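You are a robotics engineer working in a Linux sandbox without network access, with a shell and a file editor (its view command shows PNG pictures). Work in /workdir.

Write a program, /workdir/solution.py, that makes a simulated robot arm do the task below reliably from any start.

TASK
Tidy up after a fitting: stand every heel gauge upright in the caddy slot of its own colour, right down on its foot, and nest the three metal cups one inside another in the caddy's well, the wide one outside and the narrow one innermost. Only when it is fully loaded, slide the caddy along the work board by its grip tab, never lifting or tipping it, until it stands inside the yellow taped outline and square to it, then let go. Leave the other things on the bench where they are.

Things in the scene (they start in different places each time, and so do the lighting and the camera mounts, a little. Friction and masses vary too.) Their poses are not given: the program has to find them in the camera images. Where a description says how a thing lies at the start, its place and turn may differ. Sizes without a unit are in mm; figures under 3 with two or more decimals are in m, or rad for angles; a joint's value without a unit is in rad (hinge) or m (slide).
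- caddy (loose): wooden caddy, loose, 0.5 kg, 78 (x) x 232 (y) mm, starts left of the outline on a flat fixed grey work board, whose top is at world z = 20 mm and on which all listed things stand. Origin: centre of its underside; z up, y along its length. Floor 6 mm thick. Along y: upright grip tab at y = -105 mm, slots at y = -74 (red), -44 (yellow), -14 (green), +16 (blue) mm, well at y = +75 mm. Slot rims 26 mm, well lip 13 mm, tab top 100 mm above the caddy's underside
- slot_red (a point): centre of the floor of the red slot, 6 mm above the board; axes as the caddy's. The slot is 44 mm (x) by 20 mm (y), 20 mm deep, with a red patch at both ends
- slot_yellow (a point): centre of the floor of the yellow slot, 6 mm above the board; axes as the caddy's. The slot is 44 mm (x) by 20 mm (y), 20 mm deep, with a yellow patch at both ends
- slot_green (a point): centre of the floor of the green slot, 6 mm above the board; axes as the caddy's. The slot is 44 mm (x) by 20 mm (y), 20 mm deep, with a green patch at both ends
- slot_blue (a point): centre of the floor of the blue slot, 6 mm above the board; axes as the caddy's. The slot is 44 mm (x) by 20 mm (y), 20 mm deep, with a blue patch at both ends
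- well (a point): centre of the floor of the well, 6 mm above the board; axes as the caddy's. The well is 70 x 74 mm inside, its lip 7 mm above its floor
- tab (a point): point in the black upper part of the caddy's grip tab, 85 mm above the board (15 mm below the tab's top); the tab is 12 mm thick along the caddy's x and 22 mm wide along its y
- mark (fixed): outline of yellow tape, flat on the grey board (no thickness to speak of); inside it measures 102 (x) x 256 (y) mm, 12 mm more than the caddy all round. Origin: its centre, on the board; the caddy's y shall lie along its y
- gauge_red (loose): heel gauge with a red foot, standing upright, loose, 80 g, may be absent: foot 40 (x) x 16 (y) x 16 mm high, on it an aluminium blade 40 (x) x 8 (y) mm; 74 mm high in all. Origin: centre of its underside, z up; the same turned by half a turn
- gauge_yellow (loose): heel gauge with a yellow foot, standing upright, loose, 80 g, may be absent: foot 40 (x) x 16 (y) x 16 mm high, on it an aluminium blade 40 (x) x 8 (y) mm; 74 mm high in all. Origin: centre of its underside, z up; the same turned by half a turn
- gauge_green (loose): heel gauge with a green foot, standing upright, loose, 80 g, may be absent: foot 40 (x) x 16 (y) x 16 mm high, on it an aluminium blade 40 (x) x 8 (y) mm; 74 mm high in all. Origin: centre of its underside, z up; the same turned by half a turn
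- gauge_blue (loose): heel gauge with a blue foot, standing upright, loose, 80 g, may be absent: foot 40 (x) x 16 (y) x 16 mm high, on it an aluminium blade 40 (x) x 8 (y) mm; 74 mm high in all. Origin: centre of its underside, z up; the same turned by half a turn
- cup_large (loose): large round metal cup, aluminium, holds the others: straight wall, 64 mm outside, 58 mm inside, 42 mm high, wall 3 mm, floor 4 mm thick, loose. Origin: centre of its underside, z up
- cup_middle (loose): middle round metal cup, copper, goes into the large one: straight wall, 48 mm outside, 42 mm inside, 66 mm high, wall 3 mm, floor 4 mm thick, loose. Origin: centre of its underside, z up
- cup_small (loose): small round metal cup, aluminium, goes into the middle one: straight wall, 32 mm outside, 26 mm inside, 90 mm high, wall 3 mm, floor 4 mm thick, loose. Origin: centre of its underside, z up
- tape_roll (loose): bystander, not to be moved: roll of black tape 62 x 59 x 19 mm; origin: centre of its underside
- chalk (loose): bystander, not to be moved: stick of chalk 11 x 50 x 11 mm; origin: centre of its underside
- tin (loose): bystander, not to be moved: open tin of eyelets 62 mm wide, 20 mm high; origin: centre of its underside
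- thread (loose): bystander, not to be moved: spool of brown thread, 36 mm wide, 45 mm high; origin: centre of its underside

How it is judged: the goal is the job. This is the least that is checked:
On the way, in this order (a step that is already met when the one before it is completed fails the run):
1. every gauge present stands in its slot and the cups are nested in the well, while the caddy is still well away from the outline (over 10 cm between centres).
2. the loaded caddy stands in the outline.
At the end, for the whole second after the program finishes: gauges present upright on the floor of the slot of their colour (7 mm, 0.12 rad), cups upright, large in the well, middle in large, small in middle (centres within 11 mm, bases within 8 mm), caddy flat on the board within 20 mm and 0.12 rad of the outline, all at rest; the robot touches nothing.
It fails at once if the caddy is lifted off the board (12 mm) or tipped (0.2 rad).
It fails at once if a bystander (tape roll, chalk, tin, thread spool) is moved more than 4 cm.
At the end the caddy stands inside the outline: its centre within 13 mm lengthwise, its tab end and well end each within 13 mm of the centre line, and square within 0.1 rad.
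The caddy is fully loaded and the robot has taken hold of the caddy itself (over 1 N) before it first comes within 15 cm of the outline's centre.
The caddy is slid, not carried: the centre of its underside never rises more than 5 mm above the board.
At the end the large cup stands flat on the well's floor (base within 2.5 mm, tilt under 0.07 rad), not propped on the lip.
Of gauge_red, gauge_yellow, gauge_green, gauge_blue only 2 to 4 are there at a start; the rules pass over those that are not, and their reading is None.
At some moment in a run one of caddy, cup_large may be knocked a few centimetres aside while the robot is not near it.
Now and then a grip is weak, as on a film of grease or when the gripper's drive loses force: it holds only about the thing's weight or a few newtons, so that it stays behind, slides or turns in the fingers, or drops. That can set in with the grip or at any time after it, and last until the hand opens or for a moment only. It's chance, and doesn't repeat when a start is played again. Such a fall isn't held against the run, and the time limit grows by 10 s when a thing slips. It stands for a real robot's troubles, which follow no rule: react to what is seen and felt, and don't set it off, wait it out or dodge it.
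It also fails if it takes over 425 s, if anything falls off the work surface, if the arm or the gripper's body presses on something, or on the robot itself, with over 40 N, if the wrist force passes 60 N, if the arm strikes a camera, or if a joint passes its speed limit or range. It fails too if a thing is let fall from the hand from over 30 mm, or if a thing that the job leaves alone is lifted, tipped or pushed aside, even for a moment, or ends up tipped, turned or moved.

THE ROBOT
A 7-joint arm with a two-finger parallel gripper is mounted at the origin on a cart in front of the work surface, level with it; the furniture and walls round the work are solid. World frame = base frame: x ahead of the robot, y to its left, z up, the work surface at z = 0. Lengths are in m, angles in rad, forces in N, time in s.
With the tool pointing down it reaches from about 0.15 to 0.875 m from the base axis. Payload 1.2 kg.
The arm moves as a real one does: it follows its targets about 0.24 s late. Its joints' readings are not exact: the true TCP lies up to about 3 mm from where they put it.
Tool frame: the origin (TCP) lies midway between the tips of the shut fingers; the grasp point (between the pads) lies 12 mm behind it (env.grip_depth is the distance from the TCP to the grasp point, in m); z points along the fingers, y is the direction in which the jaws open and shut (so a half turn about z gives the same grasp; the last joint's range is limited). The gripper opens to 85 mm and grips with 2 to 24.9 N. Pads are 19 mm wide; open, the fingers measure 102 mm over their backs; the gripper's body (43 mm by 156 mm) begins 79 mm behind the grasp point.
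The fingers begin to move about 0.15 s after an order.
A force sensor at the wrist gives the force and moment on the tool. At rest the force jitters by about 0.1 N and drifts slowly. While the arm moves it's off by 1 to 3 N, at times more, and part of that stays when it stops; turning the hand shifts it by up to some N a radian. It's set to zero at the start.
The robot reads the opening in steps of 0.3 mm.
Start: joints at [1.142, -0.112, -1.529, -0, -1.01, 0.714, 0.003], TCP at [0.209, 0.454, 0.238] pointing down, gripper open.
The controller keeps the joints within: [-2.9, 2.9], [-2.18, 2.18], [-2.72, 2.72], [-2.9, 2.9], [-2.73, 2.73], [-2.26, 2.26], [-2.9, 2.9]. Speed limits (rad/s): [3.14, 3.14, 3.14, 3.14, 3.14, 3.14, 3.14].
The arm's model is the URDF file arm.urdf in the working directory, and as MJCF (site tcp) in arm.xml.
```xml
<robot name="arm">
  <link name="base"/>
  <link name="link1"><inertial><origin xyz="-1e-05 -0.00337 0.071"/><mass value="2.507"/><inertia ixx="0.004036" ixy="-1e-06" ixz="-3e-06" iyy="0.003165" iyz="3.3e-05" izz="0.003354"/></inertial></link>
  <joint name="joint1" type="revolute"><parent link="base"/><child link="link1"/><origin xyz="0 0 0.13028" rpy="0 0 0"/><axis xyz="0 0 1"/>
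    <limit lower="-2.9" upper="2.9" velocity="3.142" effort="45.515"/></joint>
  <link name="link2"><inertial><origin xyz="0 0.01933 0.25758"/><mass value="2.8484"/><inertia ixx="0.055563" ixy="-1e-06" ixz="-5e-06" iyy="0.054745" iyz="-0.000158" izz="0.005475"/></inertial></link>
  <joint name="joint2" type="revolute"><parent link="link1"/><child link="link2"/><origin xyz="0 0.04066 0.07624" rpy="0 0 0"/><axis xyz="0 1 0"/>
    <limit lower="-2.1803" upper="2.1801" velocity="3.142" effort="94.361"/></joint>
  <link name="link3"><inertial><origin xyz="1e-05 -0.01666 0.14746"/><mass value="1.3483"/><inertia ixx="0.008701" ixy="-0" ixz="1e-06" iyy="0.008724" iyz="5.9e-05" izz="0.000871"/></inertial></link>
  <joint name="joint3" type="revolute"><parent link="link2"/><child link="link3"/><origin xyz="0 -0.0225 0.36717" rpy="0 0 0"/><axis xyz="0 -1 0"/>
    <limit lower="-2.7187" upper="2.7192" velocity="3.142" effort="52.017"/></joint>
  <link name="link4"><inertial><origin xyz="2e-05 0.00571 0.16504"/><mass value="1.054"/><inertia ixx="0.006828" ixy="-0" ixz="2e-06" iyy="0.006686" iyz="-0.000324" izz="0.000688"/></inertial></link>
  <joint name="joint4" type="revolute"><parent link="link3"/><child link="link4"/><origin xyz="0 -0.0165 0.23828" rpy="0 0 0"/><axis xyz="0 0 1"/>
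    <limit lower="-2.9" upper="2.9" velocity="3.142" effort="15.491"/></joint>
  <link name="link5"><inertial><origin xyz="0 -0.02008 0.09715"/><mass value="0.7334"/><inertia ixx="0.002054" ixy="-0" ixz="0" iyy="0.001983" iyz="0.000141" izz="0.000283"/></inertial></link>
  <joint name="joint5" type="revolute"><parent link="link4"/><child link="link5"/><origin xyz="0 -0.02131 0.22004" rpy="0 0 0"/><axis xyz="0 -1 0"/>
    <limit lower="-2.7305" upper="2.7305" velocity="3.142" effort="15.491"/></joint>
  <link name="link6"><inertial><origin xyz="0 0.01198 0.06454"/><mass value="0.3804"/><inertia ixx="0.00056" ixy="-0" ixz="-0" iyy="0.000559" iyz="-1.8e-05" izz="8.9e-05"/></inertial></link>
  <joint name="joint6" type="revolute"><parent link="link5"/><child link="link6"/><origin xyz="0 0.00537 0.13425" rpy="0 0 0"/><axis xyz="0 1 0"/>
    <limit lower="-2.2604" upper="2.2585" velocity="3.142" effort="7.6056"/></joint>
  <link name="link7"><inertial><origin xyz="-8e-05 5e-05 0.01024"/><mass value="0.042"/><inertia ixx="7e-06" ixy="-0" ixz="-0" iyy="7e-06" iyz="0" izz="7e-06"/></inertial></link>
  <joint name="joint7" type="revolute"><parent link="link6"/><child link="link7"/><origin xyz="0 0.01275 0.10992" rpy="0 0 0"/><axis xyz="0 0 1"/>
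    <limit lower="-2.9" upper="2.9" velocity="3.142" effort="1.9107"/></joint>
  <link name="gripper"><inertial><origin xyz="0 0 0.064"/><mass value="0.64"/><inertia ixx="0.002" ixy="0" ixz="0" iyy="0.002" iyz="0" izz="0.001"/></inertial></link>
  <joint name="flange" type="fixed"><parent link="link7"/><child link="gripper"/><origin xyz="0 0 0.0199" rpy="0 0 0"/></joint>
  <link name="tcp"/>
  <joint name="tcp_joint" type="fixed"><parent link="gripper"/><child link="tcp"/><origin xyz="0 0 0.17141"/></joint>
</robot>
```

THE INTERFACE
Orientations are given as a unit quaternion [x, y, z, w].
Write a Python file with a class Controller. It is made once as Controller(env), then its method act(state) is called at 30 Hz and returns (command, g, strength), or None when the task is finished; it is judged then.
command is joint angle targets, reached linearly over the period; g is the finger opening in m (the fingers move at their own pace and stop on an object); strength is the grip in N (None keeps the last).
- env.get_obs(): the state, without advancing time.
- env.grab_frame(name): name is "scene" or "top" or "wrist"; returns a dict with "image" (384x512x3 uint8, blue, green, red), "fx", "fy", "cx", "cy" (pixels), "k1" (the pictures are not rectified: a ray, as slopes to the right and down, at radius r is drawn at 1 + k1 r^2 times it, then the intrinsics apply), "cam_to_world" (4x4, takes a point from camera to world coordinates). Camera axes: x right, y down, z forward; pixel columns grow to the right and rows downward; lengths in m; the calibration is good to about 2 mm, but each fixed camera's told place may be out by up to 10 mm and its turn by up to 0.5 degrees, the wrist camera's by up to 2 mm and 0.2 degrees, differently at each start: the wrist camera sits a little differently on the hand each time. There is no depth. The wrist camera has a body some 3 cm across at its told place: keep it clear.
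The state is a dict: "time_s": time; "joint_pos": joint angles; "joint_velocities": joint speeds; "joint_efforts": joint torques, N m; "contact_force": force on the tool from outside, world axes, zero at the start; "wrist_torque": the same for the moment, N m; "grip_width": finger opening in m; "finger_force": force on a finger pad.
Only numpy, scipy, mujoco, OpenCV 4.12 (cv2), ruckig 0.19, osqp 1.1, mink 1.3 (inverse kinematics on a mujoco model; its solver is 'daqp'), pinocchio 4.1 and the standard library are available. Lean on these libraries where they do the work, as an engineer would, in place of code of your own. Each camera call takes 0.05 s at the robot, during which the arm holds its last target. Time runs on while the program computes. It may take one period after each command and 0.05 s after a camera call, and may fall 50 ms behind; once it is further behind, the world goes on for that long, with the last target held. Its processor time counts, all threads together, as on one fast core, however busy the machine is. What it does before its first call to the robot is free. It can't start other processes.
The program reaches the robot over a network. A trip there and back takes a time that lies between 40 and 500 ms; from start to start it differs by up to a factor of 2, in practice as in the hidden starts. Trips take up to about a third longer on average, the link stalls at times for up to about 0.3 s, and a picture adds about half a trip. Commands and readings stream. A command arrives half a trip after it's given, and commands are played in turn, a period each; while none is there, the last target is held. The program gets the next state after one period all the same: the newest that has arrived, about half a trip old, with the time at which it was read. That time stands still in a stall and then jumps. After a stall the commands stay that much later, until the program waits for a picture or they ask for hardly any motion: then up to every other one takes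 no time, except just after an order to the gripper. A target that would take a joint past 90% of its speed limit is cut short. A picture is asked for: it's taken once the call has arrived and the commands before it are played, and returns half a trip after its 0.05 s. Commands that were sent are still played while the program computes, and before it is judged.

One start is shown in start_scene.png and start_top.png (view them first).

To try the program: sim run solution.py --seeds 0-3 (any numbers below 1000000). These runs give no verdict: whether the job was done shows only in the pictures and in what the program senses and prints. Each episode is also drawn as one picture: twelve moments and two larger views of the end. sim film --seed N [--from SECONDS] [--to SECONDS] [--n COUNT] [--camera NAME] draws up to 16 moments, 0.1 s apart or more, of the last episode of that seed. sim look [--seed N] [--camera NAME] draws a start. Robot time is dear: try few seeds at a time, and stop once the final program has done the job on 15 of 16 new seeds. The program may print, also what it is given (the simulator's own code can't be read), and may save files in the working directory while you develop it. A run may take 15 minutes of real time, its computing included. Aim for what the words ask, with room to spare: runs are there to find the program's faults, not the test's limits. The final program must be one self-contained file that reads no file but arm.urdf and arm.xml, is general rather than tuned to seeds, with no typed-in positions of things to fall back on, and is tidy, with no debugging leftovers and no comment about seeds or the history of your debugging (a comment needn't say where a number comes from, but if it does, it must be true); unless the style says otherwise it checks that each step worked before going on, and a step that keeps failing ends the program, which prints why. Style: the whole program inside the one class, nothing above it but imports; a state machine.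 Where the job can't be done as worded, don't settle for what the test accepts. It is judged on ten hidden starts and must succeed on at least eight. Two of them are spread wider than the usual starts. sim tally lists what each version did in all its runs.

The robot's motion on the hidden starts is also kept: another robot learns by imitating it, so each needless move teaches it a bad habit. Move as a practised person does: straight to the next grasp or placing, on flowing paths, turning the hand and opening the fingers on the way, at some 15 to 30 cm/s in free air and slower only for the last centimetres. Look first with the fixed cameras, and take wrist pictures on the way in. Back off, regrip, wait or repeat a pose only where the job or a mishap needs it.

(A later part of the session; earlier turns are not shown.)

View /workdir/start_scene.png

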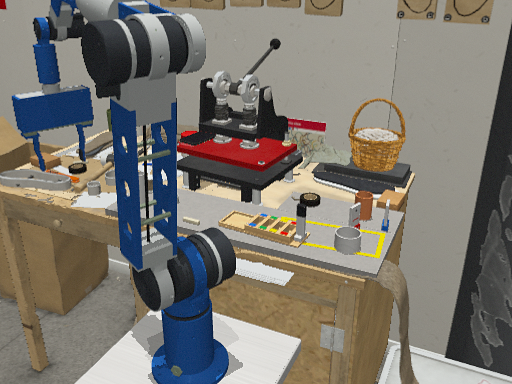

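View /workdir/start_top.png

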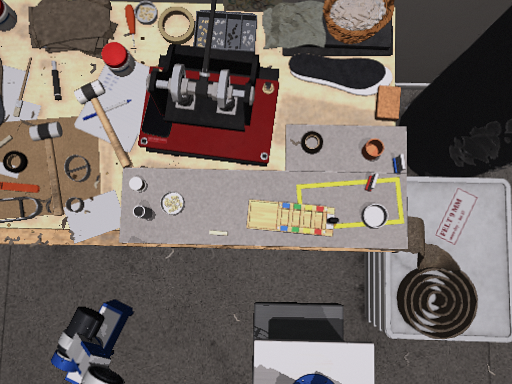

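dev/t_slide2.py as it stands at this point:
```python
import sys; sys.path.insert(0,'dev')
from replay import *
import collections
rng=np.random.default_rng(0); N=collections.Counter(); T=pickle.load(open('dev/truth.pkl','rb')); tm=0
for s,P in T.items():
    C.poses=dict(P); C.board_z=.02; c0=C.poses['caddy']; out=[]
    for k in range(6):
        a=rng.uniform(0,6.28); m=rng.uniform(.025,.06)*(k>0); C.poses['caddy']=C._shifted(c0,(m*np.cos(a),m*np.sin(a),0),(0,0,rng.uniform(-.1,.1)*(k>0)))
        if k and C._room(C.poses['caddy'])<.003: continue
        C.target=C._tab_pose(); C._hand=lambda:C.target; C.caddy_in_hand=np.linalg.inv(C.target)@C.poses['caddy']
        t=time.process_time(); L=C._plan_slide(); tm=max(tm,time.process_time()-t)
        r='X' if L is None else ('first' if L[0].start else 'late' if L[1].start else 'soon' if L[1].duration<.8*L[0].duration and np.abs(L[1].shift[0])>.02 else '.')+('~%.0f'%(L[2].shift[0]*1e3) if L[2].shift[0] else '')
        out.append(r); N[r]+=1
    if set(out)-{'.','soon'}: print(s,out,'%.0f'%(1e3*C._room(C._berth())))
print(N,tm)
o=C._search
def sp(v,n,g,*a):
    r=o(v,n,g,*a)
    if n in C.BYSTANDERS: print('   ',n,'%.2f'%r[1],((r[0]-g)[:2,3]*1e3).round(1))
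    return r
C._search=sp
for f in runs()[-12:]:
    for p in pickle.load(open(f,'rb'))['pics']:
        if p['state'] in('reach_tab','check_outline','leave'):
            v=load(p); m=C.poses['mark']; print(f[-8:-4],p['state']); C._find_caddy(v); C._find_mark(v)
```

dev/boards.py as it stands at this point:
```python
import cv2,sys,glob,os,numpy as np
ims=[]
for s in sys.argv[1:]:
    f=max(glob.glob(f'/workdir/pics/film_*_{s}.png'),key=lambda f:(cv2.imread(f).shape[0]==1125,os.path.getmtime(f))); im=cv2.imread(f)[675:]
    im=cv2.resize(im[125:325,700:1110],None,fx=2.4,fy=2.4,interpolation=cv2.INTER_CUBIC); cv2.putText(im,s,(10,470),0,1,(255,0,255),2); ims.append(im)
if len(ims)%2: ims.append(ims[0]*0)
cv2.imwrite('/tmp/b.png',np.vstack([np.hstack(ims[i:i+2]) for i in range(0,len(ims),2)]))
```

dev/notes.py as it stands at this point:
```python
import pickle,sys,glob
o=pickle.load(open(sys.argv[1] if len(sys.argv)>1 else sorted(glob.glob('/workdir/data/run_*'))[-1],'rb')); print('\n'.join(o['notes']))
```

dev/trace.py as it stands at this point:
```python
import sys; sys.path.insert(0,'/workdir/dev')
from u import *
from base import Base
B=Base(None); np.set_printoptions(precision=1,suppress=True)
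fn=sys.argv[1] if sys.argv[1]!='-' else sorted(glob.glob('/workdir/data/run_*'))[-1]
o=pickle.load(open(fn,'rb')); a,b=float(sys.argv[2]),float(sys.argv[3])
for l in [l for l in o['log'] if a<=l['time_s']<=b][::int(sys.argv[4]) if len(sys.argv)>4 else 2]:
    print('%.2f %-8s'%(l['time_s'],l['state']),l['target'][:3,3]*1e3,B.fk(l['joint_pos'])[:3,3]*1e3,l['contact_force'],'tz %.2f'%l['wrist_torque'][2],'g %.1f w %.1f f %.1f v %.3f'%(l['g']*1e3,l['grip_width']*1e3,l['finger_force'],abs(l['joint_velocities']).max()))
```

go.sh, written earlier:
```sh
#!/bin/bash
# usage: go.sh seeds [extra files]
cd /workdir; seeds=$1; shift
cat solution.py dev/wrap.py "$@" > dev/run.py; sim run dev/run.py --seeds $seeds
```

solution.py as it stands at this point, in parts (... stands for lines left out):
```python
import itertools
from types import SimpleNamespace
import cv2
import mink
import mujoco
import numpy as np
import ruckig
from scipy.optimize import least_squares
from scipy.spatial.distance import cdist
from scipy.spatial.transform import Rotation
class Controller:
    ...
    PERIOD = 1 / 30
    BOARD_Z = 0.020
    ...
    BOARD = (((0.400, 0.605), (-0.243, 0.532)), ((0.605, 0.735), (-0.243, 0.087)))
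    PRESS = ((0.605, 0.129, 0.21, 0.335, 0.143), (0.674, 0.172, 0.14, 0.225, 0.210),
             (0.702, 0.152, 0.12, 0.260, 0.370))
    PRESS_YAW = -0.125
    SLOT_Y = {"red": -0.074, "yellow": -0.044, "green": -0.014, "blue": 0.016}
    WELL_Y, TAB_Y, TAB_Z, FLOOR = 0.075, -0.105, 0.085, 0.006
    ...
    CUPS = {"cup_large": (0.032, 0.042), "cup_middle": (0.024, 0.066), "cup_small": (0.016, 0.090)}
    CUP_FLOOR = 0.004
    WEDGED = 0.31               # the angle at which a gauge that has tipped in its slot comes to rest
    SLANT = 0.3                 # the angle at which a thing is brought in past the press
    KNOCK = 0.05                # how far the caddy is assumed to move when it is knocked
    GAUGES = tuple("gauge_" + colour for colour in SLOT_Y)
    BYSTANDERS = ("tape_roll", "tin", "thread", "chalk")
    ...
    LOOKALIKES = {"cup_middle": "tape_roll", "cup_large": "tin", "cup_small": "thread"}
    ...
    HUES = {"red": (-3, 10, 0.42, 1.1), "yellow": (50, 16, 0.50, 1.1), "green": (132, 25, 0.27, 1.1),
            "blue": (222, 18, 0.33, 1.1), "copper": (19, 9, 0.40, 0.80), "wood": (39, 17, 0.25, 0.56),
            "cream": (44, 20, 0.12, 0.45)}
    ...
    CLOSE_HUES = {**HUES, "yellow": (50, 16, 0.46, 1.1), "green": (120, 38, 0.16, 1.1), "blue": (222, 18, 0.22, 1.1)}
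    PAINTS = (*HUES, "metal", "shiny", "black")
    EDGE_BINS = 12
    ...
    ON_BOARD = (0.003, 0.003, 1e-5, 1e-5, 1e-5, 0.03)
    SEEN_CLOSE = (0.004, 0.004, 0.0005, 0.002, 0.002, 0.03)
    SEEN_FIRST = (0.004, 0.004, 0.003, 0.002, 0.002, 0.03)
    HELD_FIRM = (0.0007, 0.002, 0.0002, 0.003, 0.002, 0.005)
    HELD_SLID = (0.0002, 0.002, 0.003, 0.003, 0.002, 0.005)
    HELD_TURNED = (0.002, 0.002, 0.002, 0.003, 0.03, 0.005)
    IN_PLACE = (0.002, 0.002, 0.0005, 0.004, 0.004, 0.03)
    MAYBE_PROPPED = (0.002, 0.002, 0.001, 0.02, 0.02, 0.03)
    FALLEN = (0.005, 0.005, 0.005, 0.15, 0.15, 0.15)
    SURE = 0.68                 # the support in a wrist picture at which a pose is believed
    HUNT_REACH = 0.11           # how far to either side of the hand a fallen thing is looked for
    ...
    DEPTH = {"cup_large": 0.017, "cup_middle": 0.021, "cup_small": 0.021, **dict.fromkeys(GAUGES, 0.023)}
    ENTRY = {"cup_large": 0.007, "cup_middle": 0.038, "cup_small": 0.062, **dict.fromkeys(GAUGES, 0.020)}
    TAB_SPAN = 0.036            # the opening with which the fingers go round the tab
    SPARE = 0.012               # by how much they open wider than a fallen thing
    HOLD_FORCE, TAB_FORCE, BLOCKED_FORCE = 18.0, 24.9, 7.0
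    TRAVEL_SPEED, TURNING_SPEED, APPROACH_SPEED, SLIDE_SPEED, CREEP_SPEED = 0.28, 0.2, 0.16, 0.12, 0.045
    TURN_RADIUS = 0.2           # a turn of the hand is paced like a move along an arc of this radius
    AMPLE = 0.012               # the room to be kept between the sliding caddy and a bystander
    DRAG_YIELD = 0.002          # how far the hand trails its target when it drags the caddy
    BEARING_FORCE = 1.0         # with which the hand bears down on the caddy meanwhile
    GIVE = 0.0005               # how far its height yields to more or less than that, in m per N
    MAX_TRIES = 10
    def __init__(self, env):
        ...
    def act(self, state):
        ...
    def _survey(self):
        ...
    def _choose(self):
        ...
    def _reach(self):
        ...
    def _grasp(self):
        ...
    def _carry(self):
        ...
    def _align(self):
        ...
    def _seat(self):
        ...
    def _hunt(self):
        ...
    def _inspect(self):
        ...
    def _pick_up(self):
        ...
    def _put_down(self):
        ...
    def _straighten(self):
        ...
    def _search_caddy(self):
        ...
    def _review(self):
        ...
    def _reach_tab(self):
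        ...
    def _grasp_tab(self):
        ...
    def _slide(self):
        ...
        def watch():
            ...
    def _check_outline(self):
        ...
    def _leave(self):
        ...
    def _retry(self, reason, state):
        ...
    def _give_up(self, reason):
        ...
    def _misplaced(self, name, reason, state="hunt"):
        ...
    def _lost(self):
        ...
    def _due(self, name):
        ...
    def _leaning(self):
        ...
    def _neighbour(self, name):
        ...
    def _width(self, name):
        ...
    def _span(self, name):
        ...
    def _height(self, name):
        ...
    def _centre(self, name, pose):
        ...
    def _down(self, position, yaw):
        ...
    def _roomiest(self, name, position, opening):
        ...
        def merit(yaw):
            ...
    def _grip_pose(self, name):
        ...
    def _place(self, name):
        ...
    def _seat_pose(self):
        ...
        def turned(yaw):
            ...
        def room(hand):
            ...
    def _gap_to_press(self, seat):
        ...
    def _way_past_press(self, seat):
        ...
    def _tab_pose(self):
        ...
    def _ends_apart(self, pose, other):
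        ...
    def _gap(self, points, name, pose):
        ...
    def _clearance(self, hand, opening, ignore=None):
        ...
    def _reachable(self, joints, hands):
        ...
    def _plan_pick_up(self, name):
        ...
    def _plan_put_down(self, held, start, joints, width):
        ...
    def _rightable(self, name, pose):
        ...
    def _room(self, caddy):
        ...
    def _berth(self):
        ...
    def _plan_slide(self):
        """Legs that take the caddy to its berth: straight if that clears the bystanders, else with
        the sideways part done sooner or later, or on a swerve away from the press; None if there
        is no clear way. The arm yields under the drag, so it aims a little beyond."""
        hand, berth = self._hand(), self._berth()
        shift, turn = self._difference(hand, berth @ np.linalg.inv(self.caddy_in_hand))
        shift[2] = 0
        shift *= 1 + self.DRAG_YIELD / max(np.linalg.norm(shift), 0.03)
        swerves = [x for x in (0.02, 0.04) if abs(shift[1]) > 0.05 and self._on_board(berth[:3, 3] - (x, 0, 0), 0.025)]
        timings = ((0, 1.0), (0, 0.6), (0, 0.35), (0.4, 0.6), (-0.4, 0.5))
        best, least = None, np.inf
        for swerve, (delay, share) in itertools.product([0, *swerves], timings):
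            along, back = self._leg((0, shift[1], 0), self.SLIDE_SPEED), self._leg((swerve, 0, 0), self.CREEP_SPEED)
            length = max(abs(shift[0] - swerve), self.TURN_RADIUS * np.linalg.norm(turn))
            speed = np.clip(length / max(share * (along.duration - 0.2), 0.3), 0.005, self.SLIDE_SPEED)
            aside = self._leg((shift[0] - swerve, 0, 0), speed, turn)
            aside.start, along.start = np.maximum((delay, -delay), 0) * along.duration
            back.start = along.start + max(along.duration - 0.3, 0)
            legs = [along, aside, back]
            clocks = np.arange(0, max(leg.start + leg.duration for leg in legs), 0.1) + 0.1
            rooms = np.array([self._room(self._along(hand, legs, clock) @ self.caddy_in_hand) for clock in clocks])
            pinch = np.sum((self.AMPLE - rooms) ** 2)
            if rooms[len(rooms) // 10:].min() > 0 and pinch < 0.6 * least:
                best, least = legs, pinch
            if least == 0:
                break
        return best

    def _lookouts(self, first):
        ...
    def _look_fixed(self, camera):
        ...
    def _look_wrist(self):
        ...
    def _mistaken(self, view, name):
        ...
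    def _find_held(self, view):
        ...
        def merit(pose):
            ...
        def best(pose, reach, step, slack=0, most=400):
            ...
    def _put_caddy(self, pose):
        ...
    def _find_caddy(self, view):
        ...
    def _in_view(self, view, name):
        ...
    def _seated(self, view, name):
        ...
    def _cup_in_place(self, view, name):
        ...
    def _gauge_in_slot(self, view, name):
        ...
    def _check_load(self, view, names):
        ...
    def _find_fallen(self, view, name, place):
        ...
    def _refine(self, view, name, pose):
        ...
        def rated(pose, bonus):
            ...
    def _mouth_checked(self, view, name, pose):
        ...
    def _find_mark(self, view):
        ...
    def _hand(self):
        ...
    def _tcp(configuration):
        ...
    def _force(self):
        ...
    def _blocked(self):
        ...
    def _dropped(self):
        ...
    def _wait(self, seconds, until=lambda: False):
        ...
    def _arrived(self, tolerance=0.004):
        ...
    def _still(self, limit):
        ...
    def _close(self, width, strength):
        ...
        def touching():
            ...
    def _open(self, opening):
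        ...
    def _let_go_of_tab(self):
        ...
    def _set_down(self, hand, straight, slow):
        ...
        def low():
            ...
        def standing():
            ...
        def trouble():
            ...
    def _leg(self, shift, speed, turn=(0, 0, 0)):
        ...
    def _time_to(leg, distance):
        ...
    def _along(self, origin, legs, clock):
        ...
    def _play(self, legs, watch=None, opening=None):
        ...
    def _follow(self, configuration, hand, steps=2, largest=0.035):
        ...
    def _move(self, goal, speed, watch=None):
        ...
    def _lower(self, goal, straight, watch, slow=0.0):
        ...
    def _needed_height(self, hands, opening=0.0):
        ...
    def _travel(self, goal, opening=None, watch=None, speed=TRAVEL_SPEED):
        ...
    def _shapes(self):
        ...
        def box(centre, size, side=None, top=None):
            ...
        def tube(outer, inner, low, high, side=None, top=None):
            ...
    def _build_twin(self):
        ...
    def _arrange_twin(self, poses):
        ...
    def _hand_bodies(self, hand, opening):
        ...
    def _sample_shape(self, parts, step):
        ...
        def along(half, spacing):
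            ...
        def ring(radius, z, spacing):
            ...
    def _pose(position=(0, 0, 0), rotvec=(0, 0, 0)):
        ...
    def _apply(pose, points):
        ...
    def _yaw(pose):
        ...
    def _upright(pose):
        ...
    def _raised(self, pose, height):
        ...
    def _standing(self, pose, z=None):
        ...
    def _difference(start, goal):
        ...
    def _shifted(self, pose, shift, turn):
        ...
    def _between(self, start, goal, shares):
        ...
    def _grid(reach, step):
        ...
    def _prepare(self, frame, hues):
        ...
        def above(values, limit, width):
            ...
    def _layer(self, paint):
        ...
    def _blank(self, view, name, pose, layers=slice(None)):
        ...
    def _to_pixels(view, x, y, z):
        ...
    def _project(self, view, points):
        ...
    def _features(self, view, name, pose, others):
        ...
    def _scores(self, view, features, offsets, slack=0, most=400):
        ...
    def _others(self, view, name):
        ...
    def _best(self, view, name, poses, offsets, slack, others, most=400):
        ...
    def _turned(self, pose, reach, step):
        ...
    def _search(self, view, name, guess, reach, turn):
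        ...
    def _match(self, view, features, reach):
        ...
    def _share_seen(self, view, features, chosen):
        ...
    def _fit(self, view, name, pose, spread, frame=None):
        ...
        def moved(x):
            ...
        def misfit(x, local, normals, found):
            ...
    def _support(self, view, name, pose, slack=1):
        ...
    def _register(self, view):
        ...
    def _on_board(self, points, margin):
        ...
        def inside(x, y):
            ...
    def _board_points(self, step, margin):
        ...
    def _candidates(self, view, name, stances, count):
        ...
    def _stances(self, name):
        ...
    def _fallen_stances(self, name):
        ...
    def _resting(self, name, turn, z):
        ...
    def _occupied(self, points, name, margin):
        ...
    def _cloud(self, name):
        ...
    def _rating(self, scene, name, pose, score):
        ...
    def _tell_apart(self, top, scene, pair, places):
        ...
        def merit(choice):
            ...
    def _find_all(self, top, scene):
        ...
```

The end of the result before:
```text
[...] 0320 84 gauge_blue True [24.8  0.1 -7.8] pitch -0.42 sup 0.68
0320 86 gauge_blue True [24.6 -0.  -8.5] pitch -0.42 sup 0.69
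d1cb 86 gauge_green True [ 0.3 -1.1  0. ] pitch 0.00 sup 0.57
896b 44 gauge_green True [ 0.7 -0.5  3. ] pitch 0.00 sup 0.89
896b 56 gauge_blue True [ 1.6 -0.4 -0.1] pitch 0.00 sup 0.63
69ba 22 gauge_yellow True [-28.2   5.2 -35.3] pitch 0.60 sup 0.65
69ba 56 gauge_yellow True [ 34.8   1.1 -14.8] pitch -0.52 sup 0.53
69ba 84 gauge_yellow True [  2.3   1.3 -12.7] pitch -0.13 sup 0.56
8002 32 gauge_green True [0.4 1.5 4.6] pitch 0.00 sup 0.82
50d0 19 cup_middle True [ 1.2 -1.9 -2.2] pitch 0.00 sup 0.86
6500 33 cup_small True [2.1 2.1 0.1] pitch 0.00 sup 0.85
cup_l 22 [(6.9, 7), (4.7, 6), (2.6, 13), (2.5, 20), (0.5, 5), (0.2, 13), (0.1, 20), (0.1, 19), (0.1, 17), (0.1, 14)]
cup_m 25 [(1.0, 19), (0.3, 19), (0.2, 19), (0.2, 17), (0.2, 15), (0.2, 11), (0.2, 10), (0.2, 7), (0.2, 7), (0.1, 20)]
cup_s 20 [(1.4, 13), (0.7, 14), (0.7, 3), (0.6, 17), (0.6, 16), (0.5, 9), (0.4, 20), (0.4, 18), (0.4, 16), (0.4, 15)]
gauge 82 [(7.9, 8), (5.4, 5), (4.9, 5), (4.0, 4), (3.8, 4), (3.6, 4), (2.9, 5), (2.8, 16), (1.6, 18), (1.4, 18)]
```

```bash
cd /workdir && python - <<'E'
exec(open('dev/ed.py').read())
rep('''        is no clear way. The arm yields under the drag, so it aims a little beyond."""
        hand, berth = self._hand(), self._berth()
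        shift, turn = self._difference(hand, berth @ np.linalg.inv(self.caddy_in_hand))
        shift[2] = 0
''','''        is no clear way. The arm yields under the drag, so it aims a little beyond. A hand that
        has stuck short of its target may yet catch up, so it counts as being halfway there."""
        hand, berth = self._between(self._hand(), self.target, [0.5])[0], self._berth()
        shift, turn = self._difference(hand, berth @ np.linalg.inv(self.caddy_in_hand))
        shift[2] = turn[:2] = 0
''')
rep('''            clocks = np.arange(0, max(leg.start + leg.duration for leg in legs), 0.1) + 0.1
''','''            clocks = np.arange(0, max(leg.start + leg.duration for leg in legs) + 0.1, 0.1)
''')
rep('''            if rooms[len(rooms) // 10:].min() > 0 and pinch < 0.6 * least:
''','''            if rooms.min() > min(rooms[0] - 0.001, 0) and rooms[-1] > 0 and pinch < 0.6 * least:
''')
save()
E
python dev/t_slide2.py | grep -v "^ \|reach_tab\|check_out\|leave"; dev/go.sh 106,447; python dev/boards.py 106 447; sim tally | tail -2;  for f in $(ls -t data/run_* | head -2); do echo $f; T=$(python dev/notes.py $f | grep " slide " | head -1 | awk '{print $1}'); python dev/trace.py $f $T 200 10 ; python dev/notes.py $f | grep "sup gauge" | awk '{print $3,$4}' | sort -k2 -n | head -4; done
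```

View /tmp/b.png

```text
333 ['X', 'X', 'X', 'X', 'X', 'X'] -26
357 ['late', '.', 'late', '.', '.'] 12
413 ['.', 'soon~40', '.~40', '.', '.', '.'] 12
417 ['.', '.', '.', 'late', '.', '.'] 12
425 ['X', 'X'] -4
441 ['.', '.', 'first', '.', '.', '.'] 12
445 ['.', 'late', '.', '.', '.', '.'] 12
350 ['late', '.', '.~20', 'soon~20'] 12
370 ['soon~20', 'X', 'first', 'first', 'first', 'soon~40'] 12
402 ['X', 'X', 'X', 'X', 'X'] -13
430 ['.', 'late', '.', '.', 'late', 'X'] 12
323 ['late', 'late', '.', '.', '.', 'late'] 12
339 ['first', 'soon', 'soon', 'soon', 'first'] 12
343 ['.', 'late', 'soon~20', '.', '.', '.'] 12
407 ['first~20', 'first~20', 'first~20', 'first~20', 'first~20', 'soon~20'] 12
411 ['.', '.', 'late', '.'] 12
423 ['.', 'late', 'late', 'soon', 'late'] 12
447 ['.~40', 'soon~40', '.~40', 'soon~40'] 4
344 ['X', 'X', 'X', 'X', 'X', 'X'] -38
372 ['X', 'X', 'X', 'X', 'X', 'X'] -23
376 ['.', '.', '.', 'late'] 12
408 ['X', 'X', 'X', 'X'] -7
444 ['.', '.', '.', '.', '.', 'late'] 12
Counter({'.': 785, 'X': 31, 'late': 17, 'soon': 8, 'first': 6, 'first~20': 5, 'soon~40': 4, 'soon~20': 4, '.~40': 3, '.~20': 1}) 0.06856469399999998
seed 106: ran (74.61 s, 3.86 s of it while the program computed)
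  peaks (forces smoothed over 0.04 s; joint_speed as a share of its limit): {'wrist_N': 7.56, 'joint_speed': 0.4}
  printed:
    49.1 s: gauge_green or the caddy has shifted
    73.0 s: the caddy stands in the outline, within 2 mm, with cup_large, cup_middle, cup_small, gauge_yellow, gauge_green, gauge_blue
    data/run_1799233235_e66d.pkl
seed 447: ran (69.88 s, 3.5 s of it while the program computed)
  peaks (forces smoothed over 0.04 s; joint_speed as a share of its limit): {'wrist_N': 8.44, 'joint_speed': 0.39}
  printed:
    21.8 s: cup_middle or the caddy has shifted
    68.2 s: the caddy stands in the outline, within 5 mm, with cup_large, cup_middle, cup_small, gauge_yellow, gauge_green
    data/run_1799233235_2db5.pkl
seed 106 drawn, picture: /workdir/pics/film_52_106.png
seed 447 drawn, picture: /workdir/pics/film_52_447.png
2 run
version 21, dev/run.py: 2 runs, on seeds 106,447; peak wrist force 8 N, highest fall 0 mm, largest shift of a thing to be left alone 0 mm
The program as it stands hasn't run.
data/run_1799233235_2db5.pkl
61.74 slide    [464.1 112.5  91.7] [462.8 110.9  91.9] [-3.1 -4.3  1.1] tz 0.06 g 0.0 w 12.0 f 24.9 v 0.070
62.08 slide    [465.3  88.1  91.8] [463.1 110.9  91.9] [-3.2 -3.9  3. ] tz 0.23 g 0.0 w 12.0 f 24.9 v 0.014
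62.42 slide    [466.5  48.1  92.2] [463.1 111.   91.8] [-4.6 -3.7  7.7] tz 0.18 g 0.0 w 12.0 f 24.9 v 0.101
62.75 slide    [467.7   8.1  92.6] [468.2  86.6  91.8] [1.6 1.4 3.7] tz -0.17 g 0.0 w 12.0 f 25.0 v 0.335
63.08 slide    [469.  -31.9  92.6] [468.   42.4  91.8] [-1.1  2.6  4.1] tz -0.05 g 0.0 w 12.0 f 24.9 v 0.299
63.42 slide    [470.2 -71.9  92.6] [468.6   1.3  91.8] [0.1 1.  2.3] tz -0.06 g 0.0 w 12.0 f 24.9 v 0.303
63.75 slide    [ 471.4 -111.9   92.6] [467.8 -30.1  91.8] [-1.4  2.2  3.4] tz -0.07 g 0.0 w 12.0 f 24.9 v 0.236
64.08 slide    [ 472.7 -151.9   92.6] [469.3 -65.5  91.8] [-1.1  0.2  3.8] tz -0.03 g 0.0 w 12.0 f 24.9 v 0.295
64.42 slide    [ 473.9 -191.7   92.4] [ 470.6 -107.6   91.8] [-1.2  1.1  2.3] tz -0.05 g 0.0 w 12.0 f 24.9 v 0.296
64.75 slide    [ 486.2 -204.6   92.1] [ 471.8 -146.6   91.9] [-1.1 -0.9  0.5] tz -0.04 g 0.0 w 12.0 f 24.9 v 0.283
65.09 slide    [ 501.2 -204.6   91.7] [ 473.4 -187.    91.9] [-2.1 -0.6 -1.3] tz -0.02 g 0.0 w 12.0 f 24.9 v 0.237
65.41 slide    [ 514.2 -204.6   91.5] [ 482.5 -203.8   91.9] [-3.2 -1.4  0.4] tz 0.20 g 0.0 w 12.0 f 24.9 v 0.112
66.40 leave    [ 514.3 -204.8   91.5] [ 514.6 -205.8   91.9] [-3.  -4.2  2. ] tz 0.21 g 36.0 w 12.0 f 25.0 v 0.005
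66.72 leave    [ 514.1 -206.1   91.9] [ 515.  -205.3   91.9] [-2.6 -4.6  2.4] tz 0.20 g 36.0 w 12.0 f 25.0 v 0.003
67.07 leave    [ 514.1 -206.1   97.9] [ 518.5 -200.2   91.8] [-1.1 -2.3 -0.2] tz -0.01 g 36.0 w 33.2 f 0.0 v 0.073
67.42 leave    [ 514.1 -206.1  146.3] [ 514.3 -206.5   91.7] [-0.6 -2.5  0.5] tz -0.02 g 36.0 w 36.0 f 0.0 v 0.026
67.74 done     [ 514.1 -206.1  161.9] [ 512.8 -206.6  105.7] [-1.4 -2.5 -0.8] tz -0.01 g 36.0 w 36.0 f 0.0 v 0.164
gauge_yellow 0.78
gauge_yellow 0.78
gauge_green 0.79
gauge_green 0.79
data/run_1799233235_e66d.pkl
68.34 slide    [568.5   6.1  92.5] [568.5   6.3  92.8] [-0.3 -2.1  2.1] tz -0.01 g 0.0 w 12.0 f 24.9 v 0.107
68.69 slide    [560.3 -22.1  92.4] [568.5   6.4  92.8] [-0.2 -2.4  1.7] tz 0.00 g 0.0 w 12.0 f 24.9 v 0.003
69.02 slide    [551.6 -62.1  92.8] [567.6   2.9  92.8] [0.3 1.9 5.2] tz -0.14 g 0.0 w 12.0 f 25.0 v 0.135
69.35 slide    [ 543.  -102.1   93.3] [559.8 -33.3  92.8] [-0.7  0.3  6.2] tz -0.10 g 0.0 w 12.0 f 25.0 v 0.212
69.68 slide    [ 534.3 -142.1   93.5] [550.7 -73.6  92.8] [1.  1.  4.7] tz -0.10 g 0.0 w 12.0 f 25.0 v 0.242
70.00 slide    [ 525.6 -182.1   93.5] [ 540.  -116.    92.8] [ 1.  -0.1  4.2] tz -0.03 g 0.0 w 12.0 f 24.9 v 0.236
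70.36 slide    [ 517.7 -213.7   93.5] [ 528.6 -159.4   92.8] [0.5 0.  3.6] tz -0.04 g 0.0 w 12.0 f 24.9 v 0.220
70.69 slide    [ 517.5 -214.5   93.4] [ 520.9 -198.4   92.8] [ 0.8 -1.2  2.3] tz -0.02 g 0.0 w 12.0 f 24.9 v 0.181
71.58 leave    [ 517.  -214.1   92.8] [ 517.  -214.4   92.8] [ 0.8 -0.9 -0.7] tz -0.00 g 36.0 w 12.0 f 24.9 v 0.003
71.89 leave    [ 517.  -214.1   98.9] [ 517.3 -217.9   93.7] [ 0.2 -2.  -0.1] tz 0.01 g 36.0 w 33.5 f 0.0 v 0.097
72.23 leave    [ 517.  -214.1  147.3] [ 517.  -215.6   93.6] [ 0.2 -2.9  0.5] tz 0.00 g 36.0 w 36.0 f 0.0 v 0.021
72.55 done     [ 517.  -214.1  162.8] [ 517.  -213.2  115.4] [ 0.1 -1.6 -0. ] tz 0.01 g 36.0 w 36.0 f 0.0 v 0.192
gauge_blue 0.68
gauge_blue 0.68
gauge_blue 0.69
gauge_green 0.71
```

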